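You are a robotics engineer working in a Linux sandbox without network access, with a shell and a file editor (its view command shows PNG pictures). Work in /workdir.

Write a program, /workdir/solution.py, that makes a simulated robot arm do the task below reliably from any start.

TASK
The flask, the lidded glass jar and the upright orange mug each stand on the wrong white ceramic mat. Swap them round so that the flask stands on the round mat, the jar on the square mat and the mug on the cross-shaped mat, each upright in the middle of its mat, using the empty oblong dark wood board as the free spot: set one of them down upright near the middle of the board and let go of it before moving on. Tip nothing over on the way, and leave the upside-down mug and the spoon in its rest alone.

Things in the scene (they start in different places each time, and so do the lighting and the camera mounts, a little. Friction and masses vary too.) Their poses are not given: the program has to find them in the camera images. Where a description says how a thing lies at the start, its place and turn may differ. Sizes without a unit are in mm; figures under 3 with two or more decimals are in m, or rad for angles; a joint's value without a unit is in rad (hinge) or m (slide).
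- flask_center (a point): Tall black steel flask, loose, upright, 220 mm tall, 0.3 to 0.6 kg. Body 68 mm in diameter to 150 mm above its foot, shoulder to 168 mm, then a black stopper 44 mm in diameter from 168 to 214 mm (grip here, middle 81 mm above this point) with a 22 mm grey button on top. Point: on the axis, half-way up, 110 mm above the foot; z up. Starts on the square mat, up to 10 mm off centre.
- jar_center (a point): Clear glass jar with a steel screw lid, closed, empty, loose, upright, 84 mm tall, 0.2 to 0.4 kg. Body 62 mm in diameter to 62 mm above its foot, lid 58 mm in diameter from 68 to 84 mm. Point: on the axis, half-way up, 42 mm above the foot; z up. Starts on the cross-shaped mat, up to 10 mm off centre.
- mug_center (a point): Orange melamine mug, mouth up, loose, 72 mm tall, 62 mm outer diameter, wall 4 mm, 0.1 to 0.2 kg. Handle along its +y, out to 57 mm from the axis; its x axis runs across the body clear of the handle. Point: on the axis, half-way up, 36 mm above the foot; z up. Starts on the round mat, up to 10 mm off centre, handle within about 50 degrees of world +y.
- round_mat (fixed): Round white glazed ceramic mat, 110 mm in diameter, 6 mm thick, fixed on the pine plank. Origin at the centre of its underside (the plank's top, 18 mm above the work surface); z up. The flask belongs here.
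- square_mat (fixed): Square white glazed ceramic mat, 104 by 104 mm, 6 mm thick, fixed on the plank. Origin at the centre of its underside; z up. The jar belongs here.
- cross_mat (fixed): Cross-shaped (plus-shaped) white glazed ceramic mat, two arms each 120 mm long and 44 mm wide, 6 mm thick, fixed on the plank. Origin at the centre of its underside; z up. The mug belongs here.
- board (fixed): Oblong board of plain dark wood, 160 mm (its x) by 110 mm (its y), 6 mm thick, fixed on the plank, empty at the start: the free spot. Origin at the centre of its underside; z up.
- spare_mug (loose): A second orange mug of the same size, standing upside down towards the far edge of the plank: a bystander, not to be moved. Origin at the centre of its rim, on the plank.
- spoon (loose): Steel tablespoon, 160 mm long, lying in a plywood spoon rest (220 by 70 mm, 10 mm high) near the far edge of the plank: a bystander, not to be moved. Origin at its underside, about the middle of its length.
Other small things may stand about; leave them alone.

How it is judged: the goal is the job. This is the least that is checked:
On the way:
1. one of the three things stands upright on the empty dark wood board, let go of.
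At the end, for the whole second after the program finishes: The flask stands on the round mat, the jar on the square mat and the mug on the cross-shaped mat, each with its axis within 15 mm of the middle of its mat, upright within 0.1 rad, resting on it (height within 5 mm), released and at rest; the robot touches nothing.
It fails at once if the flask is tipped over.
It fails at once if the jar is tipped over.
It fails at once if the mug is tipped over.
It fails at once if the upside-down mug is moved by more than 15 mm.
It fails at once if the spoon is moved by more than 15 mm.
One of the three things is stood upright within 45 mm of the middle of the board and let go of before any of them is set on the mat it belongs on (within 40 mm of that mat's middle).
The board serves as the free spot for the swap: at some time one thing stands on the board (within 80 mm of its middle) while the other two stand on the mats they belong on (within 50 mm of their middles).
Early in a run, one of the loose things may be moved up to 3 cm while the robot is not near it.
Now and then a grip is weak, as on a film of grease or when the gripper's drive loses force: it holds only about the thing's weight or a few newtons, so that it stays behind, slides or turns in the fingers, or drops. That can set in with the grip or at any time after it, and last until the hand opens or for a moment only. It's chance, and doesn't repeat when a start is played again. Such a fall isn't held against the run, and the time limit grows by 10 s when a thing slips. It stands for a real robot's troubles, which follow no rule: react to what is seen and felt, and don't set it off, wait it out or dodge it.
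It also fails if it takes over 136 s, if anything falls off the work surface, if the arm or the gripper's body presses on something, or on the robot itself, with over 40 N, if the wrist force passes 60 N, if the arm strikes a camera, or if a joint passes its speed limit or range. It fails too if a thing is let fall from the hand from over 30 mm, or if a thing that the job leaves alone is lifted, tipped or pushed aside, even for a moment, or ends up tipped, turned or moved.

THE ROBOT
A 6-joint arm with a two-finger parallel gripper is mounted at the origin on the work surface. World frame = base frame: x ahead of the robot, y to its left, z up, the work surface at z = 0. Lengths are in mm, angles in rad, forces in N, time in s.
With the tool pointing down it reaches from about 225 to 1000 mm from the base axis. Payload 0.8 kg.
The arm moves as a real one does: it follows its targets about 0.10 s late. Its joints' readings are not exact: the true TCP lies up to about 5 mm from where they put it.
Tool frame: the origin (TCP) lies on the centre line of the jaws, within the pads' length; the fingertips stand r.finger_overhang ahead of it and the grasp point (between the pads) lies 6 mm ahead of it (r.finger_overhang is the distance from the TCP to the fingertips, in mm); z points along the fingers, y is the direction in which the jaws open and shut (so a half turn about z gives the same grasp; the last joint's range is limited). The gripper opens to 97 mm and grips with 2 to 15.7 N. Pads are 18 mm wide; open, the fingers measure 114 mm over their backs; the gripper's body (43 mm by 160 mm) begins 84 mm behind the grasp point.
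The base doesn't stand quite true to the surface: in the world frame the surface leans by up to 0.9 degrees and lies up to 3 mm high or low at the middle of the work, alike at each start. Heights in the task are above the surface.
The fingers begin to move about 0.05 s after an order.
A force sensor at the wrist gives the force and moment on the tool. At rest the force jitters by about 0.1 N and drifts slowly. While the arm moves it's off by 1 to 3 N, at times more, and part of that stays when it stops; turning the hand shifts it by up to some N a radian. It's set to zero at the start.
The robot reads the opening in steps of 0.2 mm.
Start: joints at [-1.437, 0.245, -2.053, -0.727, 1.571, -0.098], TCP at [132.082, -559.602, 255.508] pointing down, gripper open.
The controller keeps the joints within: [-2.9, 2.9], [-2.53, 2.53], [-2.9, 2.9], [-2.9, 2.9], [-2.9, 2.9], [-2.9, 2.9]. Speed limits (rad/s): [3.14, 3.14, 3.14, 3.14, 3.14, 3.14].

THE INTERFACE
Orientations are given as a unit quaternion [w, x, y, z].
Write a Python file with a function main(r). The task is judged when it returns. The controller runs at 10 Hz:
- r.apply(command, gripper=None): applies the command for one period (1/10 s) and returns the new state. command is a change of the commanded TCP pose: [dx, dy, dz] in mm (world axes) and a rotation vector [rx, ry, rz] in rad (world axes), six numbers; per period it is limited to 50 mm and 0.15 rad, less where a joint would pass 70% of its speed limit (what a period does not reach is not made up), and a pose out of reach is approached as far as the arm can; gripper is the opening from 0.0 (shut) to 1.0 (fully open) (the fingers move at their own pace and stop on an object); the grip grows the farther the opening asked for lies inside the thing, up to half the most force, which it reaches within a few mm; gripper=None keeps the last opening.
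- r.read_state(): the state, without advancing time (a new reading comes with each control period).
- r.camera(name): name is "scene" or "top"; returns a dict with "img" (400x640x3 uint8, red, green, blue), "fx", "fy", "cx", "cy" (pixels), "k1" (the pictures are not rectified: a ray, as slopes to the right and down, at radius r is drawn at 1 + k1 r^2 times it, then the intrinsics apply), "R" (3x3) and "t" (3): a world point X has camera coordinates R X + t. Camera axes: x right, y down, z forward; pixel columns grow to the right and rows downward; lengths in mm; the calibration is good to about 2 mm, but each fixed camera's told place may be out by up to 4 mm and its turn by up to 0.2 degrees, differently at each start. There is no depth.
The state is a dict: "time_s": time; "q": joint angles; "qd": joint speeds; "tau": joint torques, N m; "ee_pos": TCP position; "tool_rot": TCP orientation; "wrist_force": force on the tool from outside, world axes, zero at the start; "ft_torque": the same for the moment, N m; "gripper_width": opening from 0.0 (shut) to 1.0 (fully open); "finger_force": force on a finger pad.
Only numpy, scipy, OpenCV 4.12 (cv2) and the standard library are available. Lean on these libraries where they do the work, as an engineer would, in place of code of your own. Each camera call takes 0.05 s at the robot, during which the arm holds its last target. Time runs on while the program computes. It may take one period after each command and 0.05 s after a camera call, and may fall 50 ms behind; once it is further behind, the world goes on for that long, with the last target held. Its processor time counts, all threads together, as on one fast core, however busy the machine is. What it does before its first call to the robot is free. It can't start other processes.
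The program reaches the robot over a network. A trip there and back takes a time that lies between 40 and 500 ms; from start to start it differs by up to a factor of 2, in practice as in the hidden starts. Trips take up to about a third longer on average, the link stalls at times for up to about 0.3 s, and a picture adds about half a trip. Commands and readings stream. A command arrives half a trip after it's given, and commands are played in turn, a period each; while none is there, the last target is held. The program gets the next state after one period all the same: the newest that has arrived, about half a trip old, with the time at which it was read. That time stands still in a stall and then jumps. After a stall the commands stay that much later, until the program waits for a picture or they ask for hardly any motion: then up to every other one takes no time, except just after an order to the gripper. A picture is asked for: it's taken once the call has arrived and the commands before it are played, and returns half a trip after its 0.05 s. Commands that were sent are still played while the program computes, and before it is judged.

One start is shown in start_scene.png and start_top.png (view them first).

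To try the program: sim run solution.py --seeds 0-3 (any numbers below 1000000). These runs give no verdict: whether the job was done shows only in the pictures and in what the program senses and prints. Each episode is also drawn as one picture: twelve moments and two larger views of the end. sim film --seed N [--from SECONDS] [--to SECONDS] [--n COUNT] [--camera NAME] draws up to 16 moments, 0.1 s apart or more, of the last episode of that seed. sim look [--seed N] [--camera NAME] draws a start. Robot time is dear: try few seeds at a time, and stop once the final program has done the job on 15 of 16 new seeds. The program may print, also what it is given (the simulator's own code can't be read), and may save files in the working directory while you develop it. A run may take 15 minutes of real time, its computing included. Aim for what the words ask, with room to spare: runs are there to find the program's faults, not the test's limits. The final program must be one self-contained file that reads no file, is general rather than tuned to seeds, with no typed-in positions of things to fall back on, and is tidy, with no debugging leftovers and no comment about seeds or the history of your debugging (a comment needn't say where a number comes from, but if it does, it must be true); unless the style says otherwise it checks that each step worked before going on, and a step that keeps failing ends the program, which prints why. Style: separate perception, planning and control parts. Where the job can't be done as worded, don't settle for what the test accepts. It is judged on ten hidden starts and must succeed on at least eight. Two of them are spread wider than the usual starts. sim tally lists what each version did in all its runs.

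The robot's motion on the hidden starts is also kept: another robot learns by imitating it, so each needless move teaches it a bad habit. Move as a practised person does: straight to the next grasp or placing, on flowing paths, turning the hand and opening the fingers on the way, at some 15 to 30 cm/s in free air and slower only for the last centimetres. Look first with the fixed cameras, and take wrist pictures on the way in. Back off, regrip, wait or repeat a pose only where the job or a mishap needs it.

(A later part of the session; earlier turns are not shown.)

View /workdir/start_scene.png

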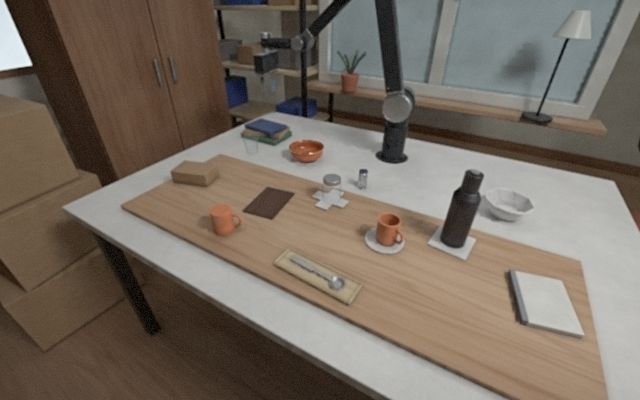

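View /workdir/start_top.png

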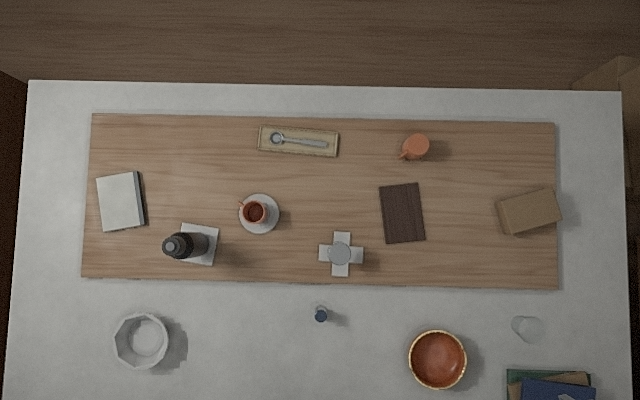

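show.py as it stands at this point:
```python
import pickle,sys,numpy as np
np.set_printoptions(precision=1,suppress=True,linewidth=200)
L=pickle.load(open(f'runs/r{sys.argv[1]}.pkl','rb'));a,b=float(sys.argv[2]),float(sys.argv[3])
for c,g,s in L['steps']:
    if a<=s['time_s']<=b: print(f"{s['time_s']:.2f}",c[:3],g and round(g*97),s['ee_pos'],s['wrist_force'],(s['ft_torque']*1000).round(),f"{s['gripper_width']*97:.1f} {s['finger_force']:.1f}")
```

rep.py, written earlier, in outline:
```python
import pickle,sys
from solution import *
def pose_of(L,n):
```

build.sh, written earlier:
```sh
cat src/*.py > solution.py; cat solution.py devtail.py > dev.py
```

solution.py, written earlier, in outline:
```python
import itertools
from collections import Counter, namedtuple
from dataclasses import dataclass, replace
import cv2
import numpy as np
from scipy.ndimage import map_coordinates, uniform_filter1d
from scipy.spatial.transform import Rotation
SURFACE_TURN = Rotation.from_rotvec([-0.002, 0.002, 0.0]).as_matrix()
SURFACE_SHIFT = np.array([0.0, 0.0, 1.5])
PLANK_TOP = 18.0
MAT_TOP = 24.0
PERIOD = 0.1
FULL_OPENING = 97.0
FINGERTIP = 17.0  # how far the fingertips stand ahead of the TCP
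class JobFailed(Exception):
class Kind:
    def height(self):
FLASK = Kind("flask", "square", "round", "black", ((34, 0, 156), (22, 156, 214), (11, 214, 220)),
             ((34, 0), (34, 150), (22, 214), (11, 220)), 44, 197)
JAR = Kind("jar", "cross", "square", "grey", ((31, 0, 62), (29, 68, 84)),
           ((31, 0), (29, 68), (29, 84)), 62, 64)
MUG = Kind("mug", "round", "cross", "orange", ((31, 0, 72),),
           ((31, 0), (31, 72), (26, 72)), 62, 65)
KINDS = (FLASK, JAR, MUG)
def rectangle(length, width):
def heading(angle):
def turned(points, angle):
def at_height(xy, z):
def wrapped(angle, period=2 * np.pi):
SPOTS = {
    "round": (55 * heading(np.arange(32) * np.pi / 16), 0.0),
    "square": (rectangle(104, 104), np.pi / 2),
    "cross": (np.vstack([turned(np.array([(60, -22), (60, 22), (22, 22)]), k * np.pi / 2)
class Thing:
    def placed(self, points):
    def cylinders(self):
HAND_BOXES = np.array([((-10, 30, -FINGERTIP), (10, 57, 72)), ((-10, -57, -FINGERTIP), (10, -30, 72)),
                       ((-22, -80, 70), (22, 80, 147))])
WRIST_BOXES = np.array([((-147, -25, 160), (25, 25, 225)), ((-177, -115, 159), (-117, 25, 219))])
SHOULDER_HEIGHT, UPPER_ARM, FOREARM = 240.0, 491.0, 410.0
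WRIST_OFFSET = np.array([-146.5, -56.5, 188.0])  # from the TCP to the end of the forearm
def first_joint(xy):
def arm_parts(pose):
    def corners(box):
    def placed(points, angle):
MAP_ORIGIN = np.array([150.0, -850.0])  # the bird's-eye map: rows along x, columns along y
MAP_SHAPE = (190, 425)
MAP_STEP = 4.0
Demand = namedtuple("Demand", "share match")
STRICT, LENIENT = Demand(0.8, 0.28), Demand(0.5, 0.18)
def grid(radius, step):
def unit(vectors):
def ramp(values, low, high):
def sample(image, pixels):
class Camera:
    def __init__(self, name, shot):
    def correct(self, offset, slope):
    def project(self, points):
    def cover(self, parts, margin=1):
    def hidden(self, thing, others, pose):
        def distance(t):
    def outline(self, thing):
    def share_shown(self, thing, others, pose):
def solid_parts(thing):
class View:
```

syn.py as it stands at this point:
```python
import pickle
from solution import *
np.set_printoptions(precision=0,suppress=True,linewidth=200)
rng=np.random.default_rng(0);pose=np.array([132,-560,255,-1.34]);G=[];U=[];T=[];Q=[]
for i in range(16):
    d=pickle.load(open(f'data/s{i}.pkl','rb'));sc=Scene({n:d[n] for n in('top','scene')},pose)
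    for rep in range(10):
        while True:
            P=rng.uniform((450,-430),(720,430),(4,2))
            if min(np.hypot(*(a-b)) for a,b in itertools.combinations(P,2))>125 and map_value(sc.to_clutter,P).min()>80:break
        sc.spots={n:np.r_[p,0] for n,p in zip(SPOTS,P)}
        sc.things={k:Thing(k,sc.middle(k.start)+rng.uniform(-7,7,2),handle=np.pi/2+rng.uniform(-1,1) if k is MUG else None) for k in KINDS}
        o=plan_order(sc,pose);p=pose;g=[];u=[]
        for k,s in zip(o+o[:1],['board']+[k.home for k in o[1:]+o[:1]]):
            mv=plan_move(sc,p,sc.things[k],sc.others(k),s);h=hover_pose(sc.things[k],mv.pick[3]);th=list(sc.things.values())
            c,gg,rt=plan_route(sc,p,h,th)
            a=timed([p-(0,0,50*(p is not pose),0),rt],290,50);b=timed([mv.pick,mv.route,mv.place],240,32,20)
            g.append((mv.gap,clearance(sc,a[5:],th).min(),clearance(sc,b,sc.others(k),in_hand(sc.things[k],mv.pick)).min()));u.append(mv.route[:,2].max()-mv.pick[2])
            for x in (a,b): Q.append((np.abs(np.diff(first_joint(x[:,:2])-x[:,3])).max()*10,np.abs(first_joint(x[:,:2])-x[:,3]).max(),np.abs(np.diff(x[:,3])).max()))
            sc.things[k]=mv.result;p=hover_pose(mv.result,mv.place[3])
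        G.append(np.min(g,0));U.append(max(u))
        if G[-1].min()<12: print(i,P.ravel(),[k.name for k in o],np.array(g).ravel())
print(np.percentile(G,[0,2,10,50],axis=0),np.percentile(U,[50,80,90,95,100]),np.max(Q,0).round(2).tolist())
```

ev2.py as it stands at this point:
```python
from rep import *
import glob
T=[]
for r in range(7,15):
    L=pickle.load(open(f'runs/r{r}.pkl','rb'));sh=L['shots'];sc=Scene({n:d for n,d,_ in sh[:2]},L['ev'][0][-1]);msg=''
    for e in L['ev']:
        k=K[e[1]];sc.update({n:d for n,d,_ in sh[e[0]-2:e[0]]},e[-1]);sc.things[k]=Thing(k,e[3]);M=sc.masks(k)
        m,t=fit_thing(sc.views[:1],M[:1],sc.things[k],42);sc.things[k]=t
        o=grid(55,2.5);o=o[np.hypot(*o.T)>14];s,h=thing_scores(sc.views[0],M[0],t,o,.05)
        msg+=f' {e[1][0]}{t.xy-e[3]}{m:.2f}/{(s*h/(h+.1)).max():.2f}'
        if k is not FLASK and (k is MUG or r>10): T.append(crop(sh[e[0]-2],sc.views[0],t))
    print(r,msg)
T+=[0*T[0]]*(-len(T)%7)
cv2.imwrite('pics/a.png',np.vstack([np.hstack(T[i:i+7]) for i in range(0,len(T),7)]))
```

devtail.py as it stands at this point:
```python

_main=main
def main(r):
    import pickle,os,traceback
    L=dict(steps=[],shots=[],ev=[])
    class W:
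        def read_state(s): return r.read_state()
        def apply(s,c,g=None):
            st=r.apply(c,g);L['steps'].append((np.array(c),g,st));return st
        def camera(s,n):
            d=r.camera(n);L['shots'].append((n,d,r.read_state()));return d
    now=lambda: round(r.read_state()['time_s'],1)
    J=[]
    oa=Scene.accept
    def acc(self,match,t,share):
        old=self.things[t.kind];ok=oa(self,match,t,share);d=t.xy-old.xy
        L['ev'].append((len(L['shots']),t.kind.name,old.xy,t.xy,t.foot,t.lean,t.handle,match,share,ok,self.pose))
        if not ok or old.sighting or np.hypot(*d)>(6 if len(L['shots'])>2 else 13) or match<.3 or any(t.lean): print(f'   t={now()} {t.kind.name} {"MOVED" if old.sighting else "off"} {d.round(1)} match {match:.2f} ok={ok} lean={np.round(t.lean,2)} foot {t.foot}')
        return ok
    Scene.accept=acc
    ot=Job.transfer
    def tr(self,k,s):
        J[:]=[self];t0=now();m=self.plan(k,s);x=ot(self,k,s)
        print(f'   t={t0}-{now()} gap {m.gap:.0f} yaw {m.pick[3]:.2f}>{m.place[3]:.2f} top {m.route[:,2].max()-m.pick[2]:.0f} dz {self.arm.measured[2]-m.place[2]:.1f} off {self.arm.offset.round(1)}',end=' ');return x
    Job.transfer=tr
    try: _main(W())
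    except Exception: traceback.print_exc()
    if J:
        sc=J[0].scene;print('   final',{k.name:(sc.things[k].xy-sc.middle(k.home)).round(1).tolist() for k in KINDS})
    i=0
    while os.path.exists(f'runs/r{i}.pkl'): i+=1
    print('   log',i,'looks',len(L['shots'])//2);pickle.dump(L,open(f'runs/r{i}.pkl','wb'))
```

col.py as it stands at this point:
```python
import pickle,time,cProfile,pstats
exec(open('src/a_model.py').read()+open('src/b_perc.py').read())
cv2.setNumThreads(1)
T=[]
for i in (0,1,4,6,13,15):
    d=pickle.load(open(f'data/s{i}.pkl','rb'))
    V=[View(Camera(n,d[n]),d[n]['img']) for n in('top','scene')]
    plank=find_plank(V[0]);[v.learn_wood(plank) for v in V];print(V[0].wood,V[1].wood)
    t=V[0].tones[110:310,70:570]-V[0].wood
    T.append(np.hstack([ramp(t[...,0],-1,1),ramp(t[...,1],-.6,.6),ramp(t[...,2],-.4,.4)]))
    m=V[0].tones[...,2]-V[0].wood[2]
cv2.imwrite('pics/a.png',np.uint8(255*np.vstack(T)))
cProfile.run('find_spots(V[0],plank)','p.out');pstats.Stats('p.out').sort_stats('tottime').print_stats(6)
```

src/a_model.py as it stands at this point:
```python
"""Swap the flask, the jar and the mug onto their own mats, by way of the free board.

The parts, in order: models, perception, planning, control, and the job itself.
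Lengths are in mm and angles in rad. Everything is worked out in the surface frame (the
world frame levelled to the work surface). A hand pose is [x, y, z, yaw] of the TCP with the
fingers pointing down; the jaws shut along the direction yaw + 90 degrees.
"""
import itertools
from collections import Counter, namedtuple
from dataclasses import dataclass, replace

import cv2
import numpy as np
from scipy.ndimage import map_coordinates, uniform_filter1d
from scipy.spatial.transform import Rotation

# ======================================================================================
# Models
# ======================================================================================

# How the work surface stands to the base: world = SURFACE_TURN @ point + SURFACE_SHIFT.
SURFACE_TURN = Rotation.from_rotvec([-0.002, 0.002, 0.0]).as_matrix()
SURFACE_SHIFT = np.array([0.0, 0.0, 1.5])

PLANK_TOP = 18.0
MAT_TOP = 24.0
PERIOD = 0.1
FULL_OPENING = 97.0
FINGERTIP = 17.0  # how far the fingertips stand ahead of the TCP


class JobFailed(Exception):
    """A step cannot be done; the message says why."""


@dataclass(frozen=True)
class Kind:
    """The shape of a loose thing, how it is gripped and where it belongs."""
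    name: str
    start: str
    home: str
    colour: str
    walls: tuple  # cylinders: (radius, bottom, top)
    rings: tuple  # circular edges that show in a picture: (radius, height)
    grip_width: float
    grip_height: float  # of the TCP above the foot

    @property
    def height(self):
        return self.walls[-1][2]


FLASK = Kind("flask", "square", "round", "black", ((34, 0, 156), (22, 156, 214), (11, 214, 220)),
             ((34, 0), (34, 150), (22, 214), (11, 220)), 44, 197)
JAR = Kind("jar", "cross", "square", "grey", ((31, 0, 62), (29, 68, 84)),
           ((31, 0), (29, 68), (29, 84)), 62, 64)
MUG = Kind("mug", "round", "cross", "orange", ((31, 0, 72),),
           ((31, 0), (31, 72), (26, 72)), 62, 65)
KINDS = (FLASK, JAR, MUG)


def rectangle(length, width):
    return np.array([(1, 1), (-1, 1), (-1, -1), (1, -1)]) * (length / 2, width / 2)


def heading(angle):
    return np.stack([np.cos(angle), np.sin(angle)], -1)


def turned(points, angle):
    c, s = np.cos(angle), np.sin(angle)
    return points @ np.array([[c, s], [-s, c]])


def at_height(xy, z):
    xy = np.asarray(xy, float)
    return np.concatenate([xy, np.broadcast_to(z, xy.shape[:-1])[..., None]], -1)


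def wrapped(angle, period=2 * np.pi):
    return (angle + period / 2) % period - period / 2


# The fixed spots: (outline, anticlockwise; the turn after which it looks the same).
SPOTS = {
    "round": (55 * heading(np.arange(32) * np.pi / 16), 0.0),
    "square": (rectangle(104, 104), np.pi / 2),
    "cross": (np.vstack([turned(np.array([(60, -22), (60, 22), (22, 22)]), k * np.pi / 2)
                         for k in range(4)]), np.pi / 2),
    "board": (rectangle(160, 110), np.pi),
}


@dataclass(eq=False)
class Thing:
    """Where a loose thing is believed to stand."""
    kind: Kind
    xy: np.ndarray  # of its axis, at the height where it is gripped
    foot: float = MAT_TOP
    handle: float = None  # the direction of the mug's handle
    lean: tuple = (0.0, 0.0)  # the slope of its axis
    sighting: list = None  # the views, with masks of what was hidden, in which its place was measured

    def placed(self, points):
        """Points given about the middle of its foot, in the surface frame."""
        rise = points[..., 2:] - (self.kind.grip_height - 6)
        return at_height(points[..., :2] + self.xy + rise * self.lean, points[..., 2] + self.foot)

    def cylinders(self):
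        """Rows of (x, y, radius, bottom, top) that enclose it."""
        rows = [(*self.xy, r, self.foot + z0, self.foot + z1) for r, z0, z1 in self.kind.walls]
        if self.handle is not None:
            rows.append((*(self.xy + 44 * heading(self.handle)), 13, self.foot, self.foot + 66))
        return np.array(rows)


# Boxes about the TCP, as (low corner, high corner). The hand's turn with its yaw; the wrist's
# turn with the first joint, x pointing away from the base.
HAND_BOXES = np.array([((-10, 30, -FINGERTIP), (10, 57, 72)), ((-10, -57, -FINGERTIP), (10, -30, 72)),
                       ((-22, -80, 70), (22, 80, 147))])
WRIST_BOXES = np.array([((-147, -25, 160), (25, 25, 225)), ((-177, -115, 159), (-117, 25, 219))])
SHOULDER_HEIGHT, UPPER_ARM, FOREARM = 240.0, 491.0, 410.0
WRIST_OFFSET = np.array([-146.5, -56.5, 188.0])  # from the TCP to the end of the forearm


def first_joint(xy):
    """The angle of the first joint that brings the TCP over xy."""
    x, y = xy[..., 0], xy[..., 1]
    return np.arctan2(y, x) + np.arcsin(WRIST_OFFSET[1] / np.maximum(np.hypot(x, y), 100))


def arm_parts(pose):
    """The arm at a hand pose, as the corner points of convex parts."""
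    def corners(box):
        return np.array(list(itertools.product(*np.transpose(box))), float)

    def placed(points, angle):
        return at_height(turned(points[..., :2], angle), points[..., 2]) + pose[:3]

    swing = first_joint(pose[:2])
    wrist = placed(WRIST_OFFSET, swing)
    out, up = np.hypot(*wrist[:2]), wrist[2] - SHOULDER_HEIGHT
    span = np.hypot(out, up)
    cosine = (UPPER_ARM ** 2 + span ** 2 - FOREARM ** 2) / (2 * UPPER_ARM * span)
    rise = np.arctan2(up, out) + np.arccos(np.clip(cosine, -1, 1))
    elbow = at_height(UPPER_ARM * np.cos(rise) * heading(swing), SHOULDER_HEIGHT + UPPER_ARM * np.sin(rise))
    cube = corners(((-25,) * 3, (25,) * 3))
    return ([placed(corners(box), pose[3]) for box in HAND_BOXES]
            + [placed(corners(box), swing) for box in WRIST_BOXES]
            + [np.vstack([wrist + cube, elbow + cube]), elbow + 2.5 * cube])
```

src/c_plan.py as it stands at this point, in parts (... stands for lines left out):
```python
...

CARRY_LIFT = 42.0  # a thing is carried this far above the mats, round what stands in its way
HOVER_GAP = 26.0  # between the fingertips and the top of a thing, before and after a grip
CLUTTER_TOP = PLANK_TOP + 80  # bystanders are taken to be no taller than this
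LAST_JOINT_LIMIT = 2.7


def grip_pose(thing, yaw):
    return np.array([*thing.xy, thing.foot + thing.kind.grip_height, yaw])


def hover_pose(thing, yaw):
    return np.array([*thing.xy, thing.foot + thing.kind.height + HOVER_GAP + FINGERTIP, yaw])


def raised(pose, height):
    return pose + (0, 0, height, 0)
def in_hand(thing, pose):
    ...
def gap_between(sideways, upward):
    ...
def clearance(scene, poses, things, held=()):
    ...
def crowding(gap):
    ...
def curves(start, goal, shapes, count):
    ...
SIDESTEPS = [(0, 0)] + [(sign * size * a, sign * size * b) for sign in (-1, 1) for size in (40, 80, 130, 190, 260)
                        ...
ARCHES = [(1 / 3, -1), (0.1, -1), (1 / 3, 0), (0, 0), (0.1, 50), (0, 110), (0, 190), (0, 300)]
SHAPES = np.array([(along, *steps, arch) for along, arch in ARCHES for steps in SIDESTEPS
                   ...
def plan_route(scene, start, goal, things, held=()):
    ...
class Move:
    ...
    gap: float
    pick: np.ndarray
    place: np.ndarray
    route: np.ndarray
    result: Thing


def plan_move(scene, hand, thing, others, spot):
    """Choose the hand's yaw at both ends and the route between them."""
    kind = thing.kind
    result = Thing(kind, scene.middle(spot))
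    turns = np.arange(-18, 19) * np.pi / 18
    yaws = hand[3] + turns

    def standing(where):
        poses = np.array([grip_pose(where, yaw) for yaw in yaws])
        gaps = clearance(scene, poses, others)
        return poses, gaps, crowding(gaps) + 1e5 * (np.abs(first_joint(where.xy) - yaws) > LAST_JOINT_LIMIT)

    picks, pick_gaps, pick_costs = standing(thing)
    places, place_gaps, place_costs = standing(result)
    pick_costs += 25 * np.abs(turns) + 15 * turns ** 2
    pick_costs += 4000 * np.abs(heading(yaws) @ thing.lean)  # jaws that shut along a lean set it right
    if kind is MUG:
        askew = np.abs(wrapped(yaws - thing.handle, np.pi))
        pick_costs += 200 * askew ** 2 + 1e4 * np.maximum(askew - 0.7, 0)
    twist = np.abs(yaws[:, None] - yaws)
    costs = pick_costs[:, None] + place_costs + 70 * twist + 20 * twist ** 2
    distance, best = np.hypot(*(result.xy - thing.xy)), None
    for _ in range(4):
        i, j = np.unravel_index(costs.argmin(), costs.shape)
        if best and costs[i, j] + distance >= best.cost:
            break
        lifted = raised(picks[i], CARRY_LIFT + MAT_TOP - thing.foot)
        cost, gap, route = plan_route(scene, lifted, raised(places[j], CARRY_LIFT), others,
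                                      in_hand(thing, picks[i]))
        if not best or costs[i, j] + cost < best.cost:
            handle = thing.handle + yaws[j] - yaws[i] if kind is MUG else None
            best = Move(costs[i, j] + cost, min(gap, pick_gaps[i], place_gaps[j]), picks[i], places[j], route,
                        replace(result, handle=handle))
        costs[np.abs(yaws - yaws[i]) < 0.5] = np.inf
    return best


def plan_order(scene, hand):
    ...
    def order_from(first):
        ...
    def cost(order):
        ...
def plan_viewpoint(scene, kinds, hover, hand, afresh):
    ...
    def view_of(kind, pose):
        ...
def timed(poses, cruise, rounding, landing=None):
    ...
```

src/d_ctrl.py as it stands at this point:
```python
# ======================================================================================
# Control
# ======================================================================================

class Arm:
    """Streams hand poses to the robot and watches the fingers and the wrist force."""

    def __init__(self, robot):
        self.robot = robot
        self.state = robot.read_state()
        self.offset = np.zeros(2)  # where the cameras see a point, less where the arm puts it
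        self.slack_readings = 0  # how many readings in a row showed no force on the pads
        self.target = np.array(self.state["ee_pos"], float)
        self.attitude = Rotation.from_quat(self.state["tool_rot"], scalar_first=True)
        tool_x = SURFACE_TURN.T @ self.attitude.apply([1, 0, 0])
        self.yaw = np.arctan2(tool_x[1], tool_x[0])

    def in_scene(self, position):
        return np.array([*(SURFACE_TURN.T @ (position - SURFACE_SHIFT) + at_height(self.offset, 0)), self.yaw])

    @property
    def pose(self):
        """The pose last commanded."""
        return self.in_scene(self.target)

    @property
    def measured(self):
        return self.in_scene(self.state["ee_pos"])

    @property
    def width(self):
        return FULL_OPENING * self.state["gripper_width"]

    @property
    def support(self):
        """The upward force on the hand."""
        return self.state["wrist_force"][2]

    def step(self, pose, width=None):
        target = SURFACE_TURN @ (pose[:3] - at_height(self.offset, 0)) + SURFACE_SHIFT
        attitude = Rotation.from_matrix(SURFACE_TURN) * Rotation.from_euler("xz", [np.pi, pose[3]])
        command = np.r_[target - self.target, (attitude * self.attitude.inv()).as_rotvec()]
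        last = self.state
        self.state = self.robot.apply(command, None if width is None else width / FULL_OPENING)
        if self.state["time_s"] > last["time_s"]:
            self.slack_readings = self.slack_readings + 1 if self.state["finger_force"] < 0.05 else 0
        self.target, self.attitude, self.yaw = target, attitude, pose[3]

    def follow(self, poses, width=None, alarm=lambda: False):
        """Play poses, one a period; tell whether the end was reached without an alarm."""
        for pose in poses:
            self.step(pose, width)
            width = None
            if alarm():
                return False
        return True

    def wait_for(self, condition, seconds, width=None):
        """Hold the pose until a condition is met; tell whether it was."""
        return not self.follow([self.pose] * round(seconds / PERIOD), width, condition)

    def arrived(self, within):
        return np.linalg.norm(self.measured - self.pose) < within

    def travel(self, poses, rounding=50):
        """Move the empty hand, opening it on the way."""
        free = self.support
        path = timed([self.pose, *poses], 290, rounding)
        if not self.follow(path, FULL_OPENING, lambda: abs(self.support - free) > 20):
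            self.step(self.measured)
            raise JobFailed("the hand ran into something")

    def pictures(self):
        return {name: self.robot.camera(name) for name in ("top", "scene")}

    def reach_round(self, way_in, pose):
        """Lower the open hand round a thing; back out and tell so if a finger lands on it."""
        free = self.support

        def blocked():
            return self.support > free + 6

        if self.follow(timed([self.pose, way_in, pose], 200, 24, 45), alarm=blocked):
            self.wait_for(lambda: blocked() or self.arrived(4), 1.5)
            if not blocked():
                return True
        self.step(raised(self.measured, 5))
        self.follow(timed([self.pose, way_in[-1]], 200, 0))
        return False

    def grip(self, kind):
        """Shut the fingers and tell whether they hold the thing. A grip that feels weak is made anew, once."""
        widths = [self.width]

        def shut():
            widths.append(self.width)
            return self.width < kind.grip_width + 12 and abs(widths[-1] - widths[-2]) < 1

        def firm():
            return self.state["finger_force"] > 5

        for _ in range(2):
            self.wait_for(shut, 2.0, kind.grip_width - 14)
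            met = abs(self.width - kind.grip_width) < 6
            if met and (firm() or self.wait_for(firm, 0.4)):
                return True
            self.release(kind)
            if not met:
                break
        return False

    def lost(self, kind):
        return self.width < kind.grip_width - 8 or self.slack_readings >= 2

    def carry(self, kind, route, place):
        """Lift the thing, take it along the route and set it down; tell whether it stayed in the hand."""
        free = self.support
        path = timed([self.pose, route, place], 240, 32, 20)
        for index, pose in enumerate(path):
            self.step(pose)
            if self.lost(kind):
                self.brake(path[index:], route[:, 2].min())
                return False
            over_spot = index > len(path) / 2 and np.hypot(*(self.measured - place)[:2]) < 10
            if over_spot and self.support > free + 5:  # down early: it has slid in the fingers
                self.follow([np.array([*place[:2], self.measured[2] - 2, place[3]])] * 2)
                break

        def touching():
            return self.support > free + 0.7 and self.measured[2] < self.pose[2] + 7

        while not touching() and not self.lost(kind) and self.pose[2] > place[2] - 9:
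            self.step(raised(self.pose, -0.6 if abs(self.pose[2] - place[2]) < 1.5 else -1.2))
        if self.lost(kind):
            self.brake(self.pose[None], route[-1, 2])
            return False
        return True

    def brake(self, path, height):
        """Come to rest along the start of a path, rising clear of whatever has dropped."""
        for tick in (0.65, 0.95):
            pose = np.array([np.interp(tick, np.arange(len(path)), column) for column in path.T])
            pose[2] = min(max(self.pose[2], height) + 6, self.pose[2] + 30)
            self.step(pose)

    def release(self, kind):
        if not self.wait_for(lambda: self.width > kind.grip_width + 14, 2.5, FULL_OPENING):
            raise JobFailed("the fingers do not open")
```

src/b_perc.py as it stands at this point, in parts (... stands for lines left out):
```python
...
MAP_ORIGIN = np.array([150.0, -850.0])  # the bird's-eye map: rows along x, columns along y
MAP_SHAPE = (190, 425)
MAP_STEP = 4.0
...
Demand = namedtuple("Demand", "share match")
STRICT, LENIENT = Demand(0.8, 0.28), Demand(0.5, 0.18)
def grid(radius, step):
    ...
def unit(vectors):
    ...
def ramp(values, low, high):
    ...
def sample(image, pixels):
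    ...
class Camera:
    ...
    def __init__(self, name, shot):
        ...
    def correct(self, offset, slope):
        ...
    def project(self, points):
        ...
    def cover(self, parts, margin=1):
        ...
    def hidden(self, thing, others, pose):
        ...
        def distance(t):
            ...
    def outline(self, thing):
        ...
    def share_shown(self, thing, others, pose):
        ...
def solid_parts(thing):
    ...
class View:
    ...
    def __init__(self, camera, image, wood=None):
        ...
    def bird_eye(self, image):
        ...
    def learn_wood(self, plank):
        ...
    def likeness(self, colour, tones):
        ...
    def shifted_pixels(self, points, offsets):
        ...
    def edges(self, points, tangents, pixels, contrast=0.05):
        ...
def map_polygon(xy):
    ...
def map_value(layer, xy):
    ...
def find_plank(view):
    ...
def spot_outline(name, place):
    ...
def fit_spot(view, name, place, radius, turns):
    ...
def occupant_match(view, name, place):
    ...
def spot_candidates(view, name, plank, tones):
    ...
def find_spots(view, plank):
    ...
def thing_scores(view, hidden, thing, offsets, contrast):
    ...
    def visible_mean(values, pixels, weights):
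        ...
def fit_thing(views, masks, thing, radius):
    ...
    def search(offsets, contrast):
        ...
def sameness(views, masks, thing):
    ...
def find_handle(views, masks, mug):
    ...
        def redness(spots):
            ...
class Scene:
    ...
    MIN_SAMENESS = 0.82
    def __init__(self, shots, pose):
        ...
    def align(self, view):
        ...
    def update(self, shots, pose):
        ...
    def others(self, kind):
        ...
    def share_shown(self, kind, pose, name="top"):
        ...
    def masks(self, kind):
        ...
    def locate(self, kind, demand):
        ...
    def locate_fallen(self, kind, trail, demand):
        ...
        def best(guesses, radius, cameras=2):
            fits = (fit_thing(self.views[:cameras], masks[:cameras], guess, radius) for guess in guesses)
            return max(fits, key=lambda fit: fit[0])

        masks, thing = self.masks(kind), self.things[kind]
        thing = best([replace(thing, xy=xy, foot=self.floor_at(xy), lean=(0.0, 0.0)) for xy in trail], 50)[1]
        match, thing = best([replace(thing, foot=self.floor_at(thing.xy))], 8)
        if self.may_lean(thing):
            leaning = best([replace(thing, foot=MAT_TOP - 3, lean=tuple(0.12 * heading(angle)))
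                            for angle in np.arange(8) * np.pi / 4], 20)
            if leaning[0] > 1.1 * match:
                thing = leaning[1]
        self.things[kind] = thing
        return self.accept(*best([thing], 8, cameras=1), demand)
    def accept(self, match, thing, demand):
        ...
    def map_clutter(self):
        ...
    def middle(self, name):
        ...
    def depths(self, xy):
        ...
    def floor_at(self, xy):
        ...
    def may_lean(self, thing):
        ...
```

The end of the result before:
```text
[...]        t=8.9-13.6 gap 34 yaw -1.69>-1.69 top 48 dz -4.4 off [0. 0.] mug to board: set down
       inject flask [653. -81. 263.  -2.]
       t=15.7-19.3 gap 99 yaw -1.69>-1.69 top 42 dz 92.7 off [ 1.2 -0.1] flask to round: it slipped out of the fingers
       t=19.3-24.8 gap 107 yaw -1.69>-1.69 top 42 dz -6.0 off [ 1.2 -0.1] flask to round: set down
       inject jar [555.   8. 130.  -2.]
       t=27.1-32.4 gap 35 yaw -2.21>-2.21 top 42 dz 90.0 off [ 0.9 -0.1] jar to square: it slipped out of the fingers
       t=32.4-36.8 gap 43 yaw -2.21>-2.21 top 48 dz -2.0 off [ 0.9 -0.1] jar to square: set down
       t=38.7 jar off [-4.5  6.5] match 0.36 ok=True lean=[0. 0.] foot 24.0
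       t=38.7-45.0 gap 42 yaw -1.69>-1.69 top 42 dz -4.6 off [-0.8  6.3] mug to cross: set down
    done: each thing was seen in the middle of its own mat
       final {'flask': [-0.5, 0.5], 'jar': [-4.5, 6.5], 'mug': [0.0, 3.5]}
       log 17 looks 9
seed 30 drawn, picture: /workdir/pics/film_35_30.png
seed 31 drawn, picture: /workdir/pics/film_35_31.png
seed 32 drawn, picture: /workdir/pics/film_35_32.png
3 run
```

```bash
cd /workdir; sim film --seed 30 --from 5.8 --to 8.0 --n 12; sim film --seed 31 --from 18.3 --to 20.5 --n 12; python3 show.py 15 5.6 7.2; python3 show.py 16 18.3 20
```

View /workdir/pics/film_35_30.png

View /workdir/pics/film_35_31.png

```text
picture: /workdir/pics/part_0_30.png
picture: /workdir/pics/part_1_31.png
Traceback (most recent call last):
  File "/workdir/show.py", line 3, in <module>
    L=pickle.load(open(f'runs/r{sys.argv[1]}.pkl','rb'));a,b=float(sys.argv[2]),float(sys.argv[3])
ModuleNotFoundError: No module named 'program'
Traceback (most recent call last):
  File "/workdir/show.py", line 3, in <module>
    L=pickle.load(open(f'runs/r{sys.argv[1]}.pkl','rb'));a,b=float(sys.argv[2]),float(sys.argv[3])
ModuleNotFoundError: No module named 'program'
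```

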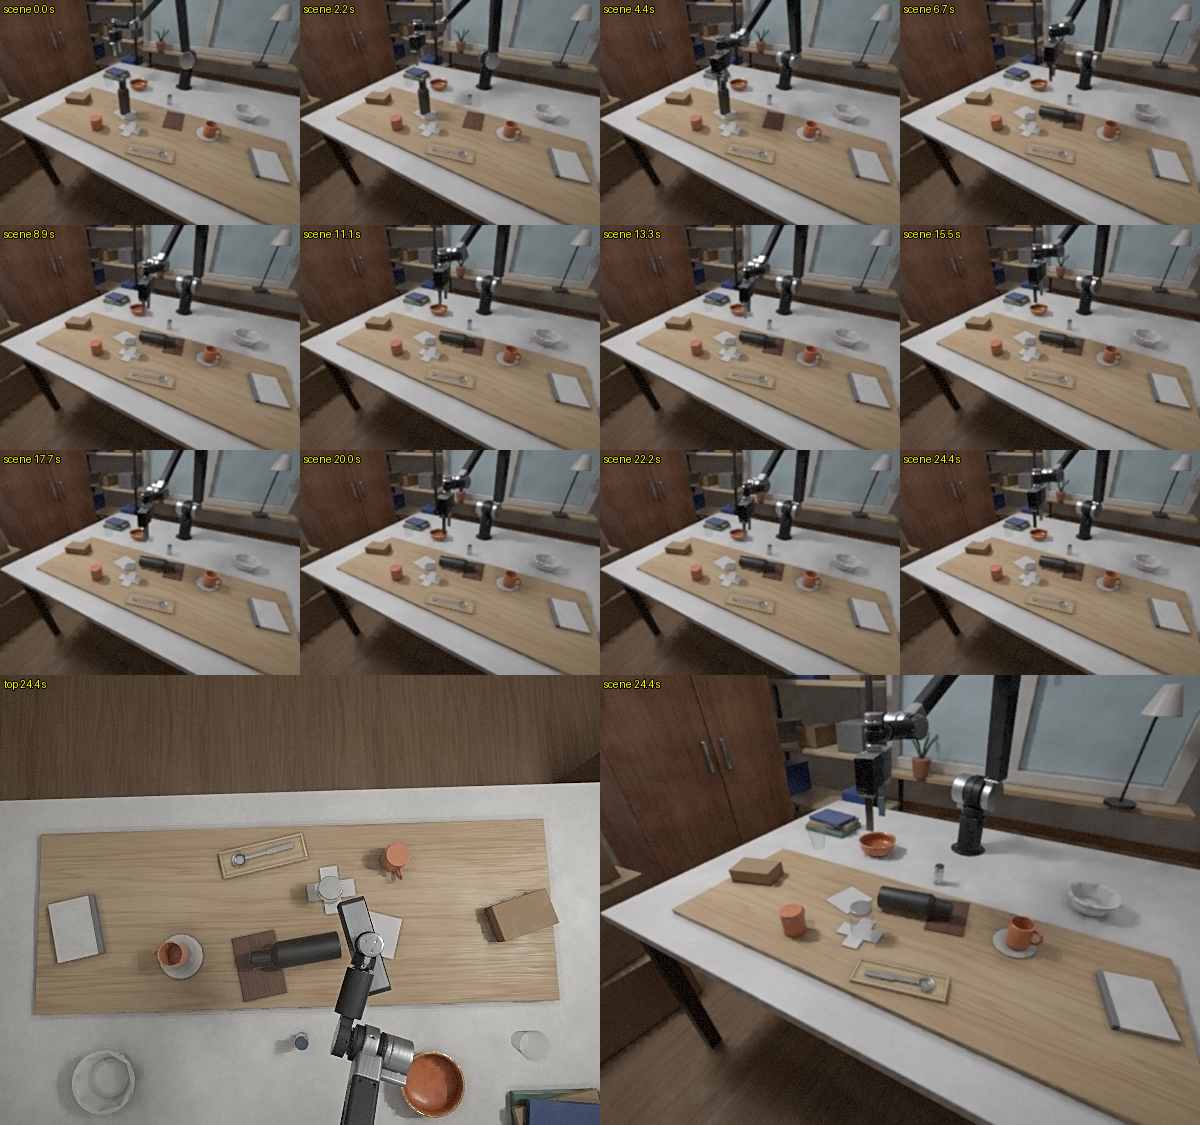

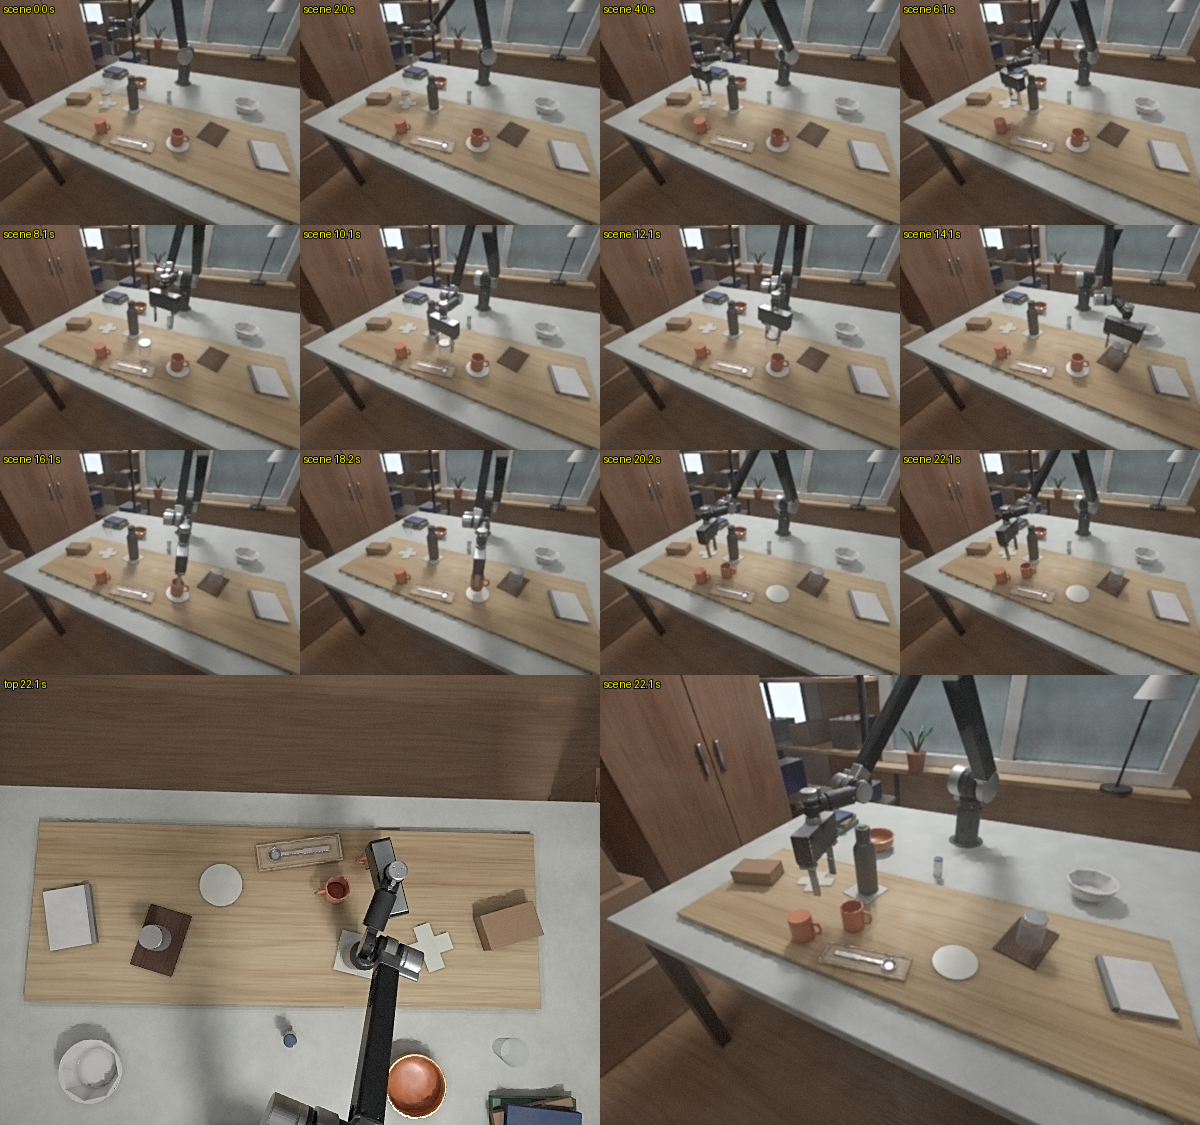

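View /workdir/pics/part_0_30.png

```bash
cd /workdir; echo "from solution import *" > program.py; sed -i 's/match,share,ok,self.pose/match,tuple(share),ok,self.pose/' devtail.py; python3 show.py 15 5.4 6.8; cat > ev3.py <<'E'
from rep import *
for r in (15,16,17):
    L=pickle.load(open(f'runs/r{r}.pkl','rb'));sh=L['shots'];sc=Scene({n:d for n,d,_ in sh[:2]},L['ev'][0][-1])
    for e in L['ev']:
        k=K[e[1]];sc.update({n:d for n,d,_ in sh[e[0]-2:e[0]]},e[-1]);t=sc.things[k]=Thing(k,e[3],e[4]);M=sc.masks(k)
        print(r,e[0],e[1],e[3],e[4],[f'{fit_thing([v],[m],t,12)[0]:.2f} ({sc.share_shown(k,e[-1],v.camera.name):.1f})' for v,m in zip(sc.views,M)],f'{fit_thing(sc.views,M,t,8)[0]:.2f}')
E
python3 ev3.py
```

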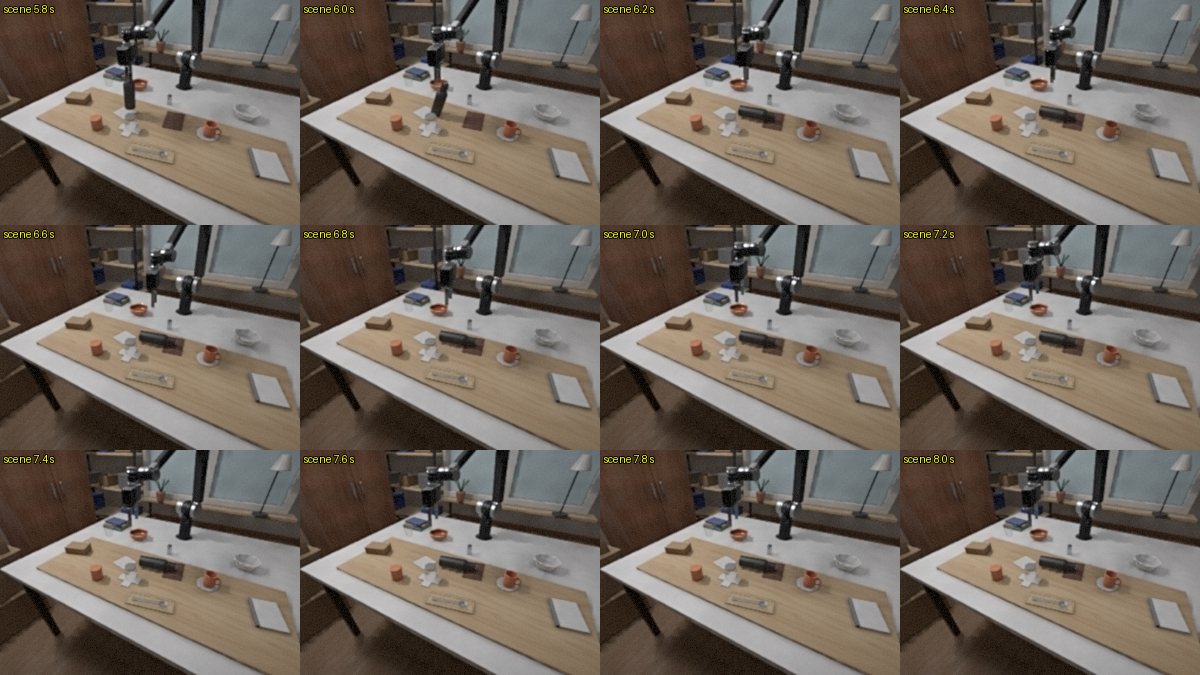

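```text
5.44 [-1.1  4.5  8.8] None [ 559.8 -200.   234.2] [ 0.6  1.  -5.6] [159.  58.   9.] 44.0 7.8
5.54 [-2.6 10.5  3.3] None [ 561.  -200.   249.6] [ 0.5 -0.9 -4.9] [-196.  -49.    8.] 44.0 7.8
5.64 [-4.5 18.  -0. ] None [ 561.4 -193.9  259.8] [-0.5 -0.6 -5.2] [-53. 133.   1.] 44.0 7.8
5.74 [-5.5 22.3 -0. ] None [ 561.3 -180.5  266. ] [ 0.6 -1.4 -3.8] [-191. -152.    4.] 44.0 7.8
5.84 [-5.5 22.3 -0. ] 47 [ 555.4 -159.1  265.2] [-0.9 -0.5 -4.3] [ 6. -8.  2.] 44.0 7.8
5.94 [-5.5 22.3 -0. ] None [ 550.5 -136.3  266.3] [0.3 0.9 0.4] [ 10. -17.   5.] 46.6 0.0
6.04 [-5.5 22.3 -0. ] 30 [ 545.4 -113.8  267.1] [-0.1 -0.5 -0. ] [ 4. 13. -9.] 46.8 0.0
6.14 [-5.5 22.3 -0. ] None [539.8 -91.3 267. ] [0.2 0.1 0.3] [ 6. -6.  6.] 38.9 0.0
6.24 [-3.6 14.5  6. ] None [534.3 -68.9 267. ] [ 0.1 -0.8 -0.7] [ 31. -11. -18.] 31.2 0.0
6.34 [-1.6  6.7  6. ] None [529.8 -50.5 269.9] [-0.3  0.4 -0.5] [41.  1.  7.] 30.1 0.0
6.44 [ 0.4 -2.7  2.8] 97 [526.6 -39.7 275.4] [-0.3  1.1 -0.5] [32.  8. 18.] 30.1 0.0
6.53 [ 1.2 -8.4  7.8] None [524.3 -37.2 278.1] [-0.1  0.4 -0.1] [-18.  11.  15.] 37.1 0.0
6.65 [  2.2 -15.9   5.1] None [522.6 -40.9 280.4] [-0.7  0.9 -1.3] [57. 18.  8.] 53.4 0.0
6.74 [  3.3 -24.2   3.3] None [525.7 -52.9 287.6] [-0.4 -0.3 -0.2] [37.  3. -7.] 66.9 0.0
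15 2 flask [ 565. -203.] 24.0 ['0.61 (1.0)', '0.50 (0.9)'] 0.58
15 2 jar [674. -94.] 24.0 ['0.33 (1.0)', '0.40 (1.0)'] 0.37
15 2 mug [525.5 291.5] 24.0 ['0.52 (1.0)', '0.56 (1.0)'] 0.55
15 6 flask [532.  -78.5] 18.0 ['0.30 (1.0)', '0.12 (1.0)'] 0.20
15 8 flask [529.5 -74. ] 18.0 ['0.30 (1.0)', '0.11 (1.0)'] 0.20
15 8 jar [674.5 -93.5] 24.0 ['0.34 (1.0)', '0.39 (1.0)'] 0.37
15 10 flask [532.  -80.5] 18.0 ['0.30 (0.9)', '0.12 (1.0)'] 0.20
15 12 flask [532. -75.] 18.0 ['0.30 (1.0)', '0.11 (1.0)'] 0.20
15 14 flask [531.5 -81. ] 18.0 ['0.30 (0.9)', '0.13 (1.0)'] 0.20
16 2 flask [ 524. -173.] 24.0 ['0.57 (1.0)', '0.37 (1.0)'] 0.48
16 2 jar [ 548.5 -360. ] 24.0 ['0.36 (1.0)', '0.33 (1.0)'] 0.36
16 2 mug [702.  171.5] 24.0 ['0.60 (1.0)', '0.52 (1.0)'] 0.56
16 6 jar [670.  -15.1] 18.0 ['0.50 (1.0)', '0.52 (1.0)'] 0.53
16 8 jar [557.5 324.5] 24.0 ['0.61 (1.0)', '0.43 (1.0)'] 0.54
16 10 mug [ 689.7 -120.2] 18.0 ['0.59 (1.0)', '0.56 (1.0)'] 0.60
17 2 flask [ 657. -118.] 24.0 ['0.57 (1.0)', '0.47 (1.0)'] 0.54
17 2 jar [612.  272.5] 24.0 ['0.46 (1.0)', '0.43 (1.0)'] 0.45
17 2 mug [633.   70.5] 24.0 ['0.63 (1.0)', '0.61 (1.0)'] 0.61
17 6 mug [512.2 -85.4] 18.0 ['0.63 (0.9)', '0.58 (1.0)'] 0.63
17 8 mug [ 585. -299.] 24.0 ['0.65 (1.0)', '0.58 (1.0)'] 0.64
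17 10 flask [ 632.7 -107.7] 24.0 ['0.58 (1.0)', '0.48 (1.0)'] 0.54
17 12 flask [636.  77.] 24.0 ['0.54 (1.0)', '0.50 (1.0)'] 0.54
17 14 jar [544.3  17.3] 18.0 ['0.56 (1.0)', '0.13 (0.2)'] 0.47
17 16 jar [ 656.5 -108.5] 24.0 ['0.36 (1.0)', '0.40 (1.0)'] 0.40
17 18 mug [617. 275.] 24.0 ['0.56 (1.0)', '0.55 (1.0)'] 0.55
```

```bash
cd /workdir; python3 - <<'E'
s=open('src/a_model.py').read()
s=s.replace("    grip_height: float  # of the TCP above the foot\n","    grip_heights: tuple  # of the TCP above the foot: the usual one, then any for a tight spot\n    carry_speed: float\n")
s=s.replace("44, 197)","44, (197,), 170)").replace("62, 64)","62, (64, 82), 240)").replace("62, 65)","62, (65, 73), 240)").replace("self.kind.grip_height - 6","self.kind.grip_heights[0] - 6")
open('src/a_model.py','w').write(s)
s=open('src/c_plan.py').read()
s=s.replace('''def grip_pose(thing, yaw):
    return np.array([*thing.xy, thing.foot + thing.kind.grip_height, yaw])


''','')
s=s.replace('''def plan_move(scene, hand, thing, others, spot):
    """Choose the hand's yaw at both ends and the route between them."""''','''def plan_move(scene, hand, thing, others, spot):
    """Grip as usual, or higher up if that gives much more room."""
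    usual, *higher = thing.kind.grip_heights
    move = plan_gripped_move(scene, hand, thing, others, spot, usual)
    if higher and move.gap < 18:
        other = plan_gripped_move(scene, hand, thing, others, spot, higher[0])
        other.cost += 150
        return min(move, other, key=lambda option: option.cost)
    return move


def plan_gripped_move(scene, hand, thing, others, spot, height):
    """Choose the hand's yaw at both ends and the route between them."""''')
s=s.replace("poses = np.array([grip_pose(where, yaw) for yaw in yaws])","poses = np.array([(*where.xy, where.foot + height, yaw) for yaw in yaws])")
open('src/c_plan.py','w').write(s)
s=open('src/d_ctrl.py').read()
s=s.replace("place], 240, 32, 20)","place], kind.carry_speed, 32, 20)")
open('src/d_ctrl.py','w').write(s)
s=open('src/b_perc.py').read()
s=s.replace('''                thing = leaning[1]
        self.things[kind] = thing
        return self.accept''','''                match, thing = leaning
        self.things[kind] = thing
        if match < STRICT.match:  # from above alone, a thing on its side can pass for upright
            return False
        return self.accept''')
open('src/b_perc.py','w').write(s)
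E
sed -i 's/place\],240,/place],kind.carry_speed,/' inj.py; sh build.sh; python3 syn.py; cat dev.py inj.py > devinj.py; sim run devinj.py --seeds 31,33,34
```

```text
[[17. 26. 18.]
 [18. 26. 18.]
 [20. 28. 21.]
 [29. 33. 30.]] [ 42.  42.  42.  42. 124.] [1.51, 2.69, 0.1]
seed 31: ran (48.17 s, 0.85 s of it while the program computed)
  peaks (forces smoothed over 0.04 s; joint_speed as a share of its limit): {'wrist_N': 9.28, 'joint_speed': 0.25}
  printed:
       inject jar [640. -17. 130.  -0.]
       t=2.8-8.0 gap 35 yaw -0.29>-0.29 top 42 dz 91.1 off [0. 0.] jar to board: it slipped out of the fingers
       t=8.0-13.4 gap 34 yaw -0.29>-0.29 top 48 dz -2.1 off [0. 0.] jar to board: set down
       inject mug [692. -32. 131.  -1.]
       t=15.8-19.9 gap 32 yaw -1.34>-1.34 top 42 dz 77.4 off [0.9 3.1] mug to cross: it slipped out of the fingers
       t=19.9-25.1 gap 28 yaw -1.34>-1.34 top 48 dz -0.0 off [0.9 3.1] mug to cross: set down
       t=27.2 mug off [ 6.  -0.5] match 0.58 ok=True lean=[0. 0.] foot 24.0
       inject flask [614.   7. 263.  -1.]
       t=27.2-31.9 gap 86 yaw -1.34>-1.34 top 42 dz 88.2 off [5.7 2.5] flask to round: it slipped out of the fingers
       t=31.9-37.3 gap 86 yaw -1.34>-1.34 top 48 dz -5.0 off [5.7 2.5] flask to round: set down
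       t=39.6-45.1 gap 40 yaw -1.34>-1.34 top 42 dz -1.5 off [5.8 2.5] jar to square: set down
    done: each thing was seen in the middle of its own mat
       final {'flask': [0.0, 0.5], 'jar': [0.0, -0.5], 'mug': [6.0, -0.5]}
       log 19 looks 9
seed 33: ran (35.12 s, 1.93 s of it while the program computed)
  peaks (forces smoothed over 0.04 s; joint_speed as a share of its limit): {'wrist_N': 23.34, 'joint_speed': 0.18}
  printed:
       inject jar [640. -79. 130.  -1.]
       t=3.6-8.2 gap 34 yaw -1.34>-1.34 top 42 dz 90.9 off [0. 0.] jar to board: it slipped out of the fingers
       t=8.2-14.3 gap 30 yaw -1.34>-1.34 top 48 dz -3.8 off [0. 0.] jar to board: set down
       inject mug [594. -73. 131.  -1.]
       t=16.4-20.1 gap 20 yaw -1.34>-1.34 top 42 dz 62.8 off [0.3 0.1] mug to cross: it slipped out of the fingers
       t=20.1-24.7 gap 12 yaw -1.34>-1.34 top 48 dz -2.2 off [0.3 0.1] mug to cross: set down
       inject flask [488.   8. 263.  -1.]
    stopped: the flask slipped and is not to be seen upright
       final {'flask': [-66.3, 4.9], 'jar': [22.5, 343.0], 'mug': [1.5, 0.0]}
       log 18 looks 9
seed 34: ran (45.38 s, 0.99 s of it while the program computed)
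  peaks (forces smoothed over 0.04 s; joint_speed as a share of its limit): {'wrist_N': 11.67, 'joint_speed': 0.2}
  printed:
       inject jar [ 559. -119.  130.   -1.]
       t=2.9-7.5 gap 36 yaw -1.34>-1.34 top 42 dz 91.3 off [0. 0.] jar to board: it slipped out of the fingers
       t=7.5-12.7 gap 34 yaw -1.34>-1.34 top 48 dz -3.0 off [0. 0.] jar to board: set down
       inject mug [ 481. -144.  131.   -2.]
       t=14.6-18.8 gap 151 yaw -1.86>-1.86 top 42 dz 66.3 off [-1.4 -0.3] mug to cross: it slipped out of the fingers
       t=18.8-23.2 gap 187 yaw -1.86>-1.86 top 48 dz -0.9 off [-1.4 -0.3] mug to cross: set down
       inject flask [534. 242. 263.  -2.]
       t=27.0-31.7 gap 43 yaw -1.86>-1.86 top 42 dz 85.0 off [-0.1 -1.9] flask to round: it slipped out of the fingers
       t=31.7-36.8 gap 46 yaw -1.86>-1.86 top 48 dz -2.6 off [-0.1 -1.9] flask to round: set down
       t=38.9-42.9 gap 42 yaw -1.86>-1.86 top 42 dz 0.3 off [ 0. -2.] jar to square: set down
    done: each thing was seen in the middle of its own mat
       final {'flask': [1.0, 2.5], 'jar': [-2.0, -1.0], 'mug': [2.5, -0.5]}
       log 20 looks 9
seed 31 drawn, picture: /workdir/pics/film_38_31.png
seed 33 drawn, picture: /workdir/pics/film_38_33.png
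seed 34 drawn, picture: /workdir/pics/film_38_34.png
3 run
```

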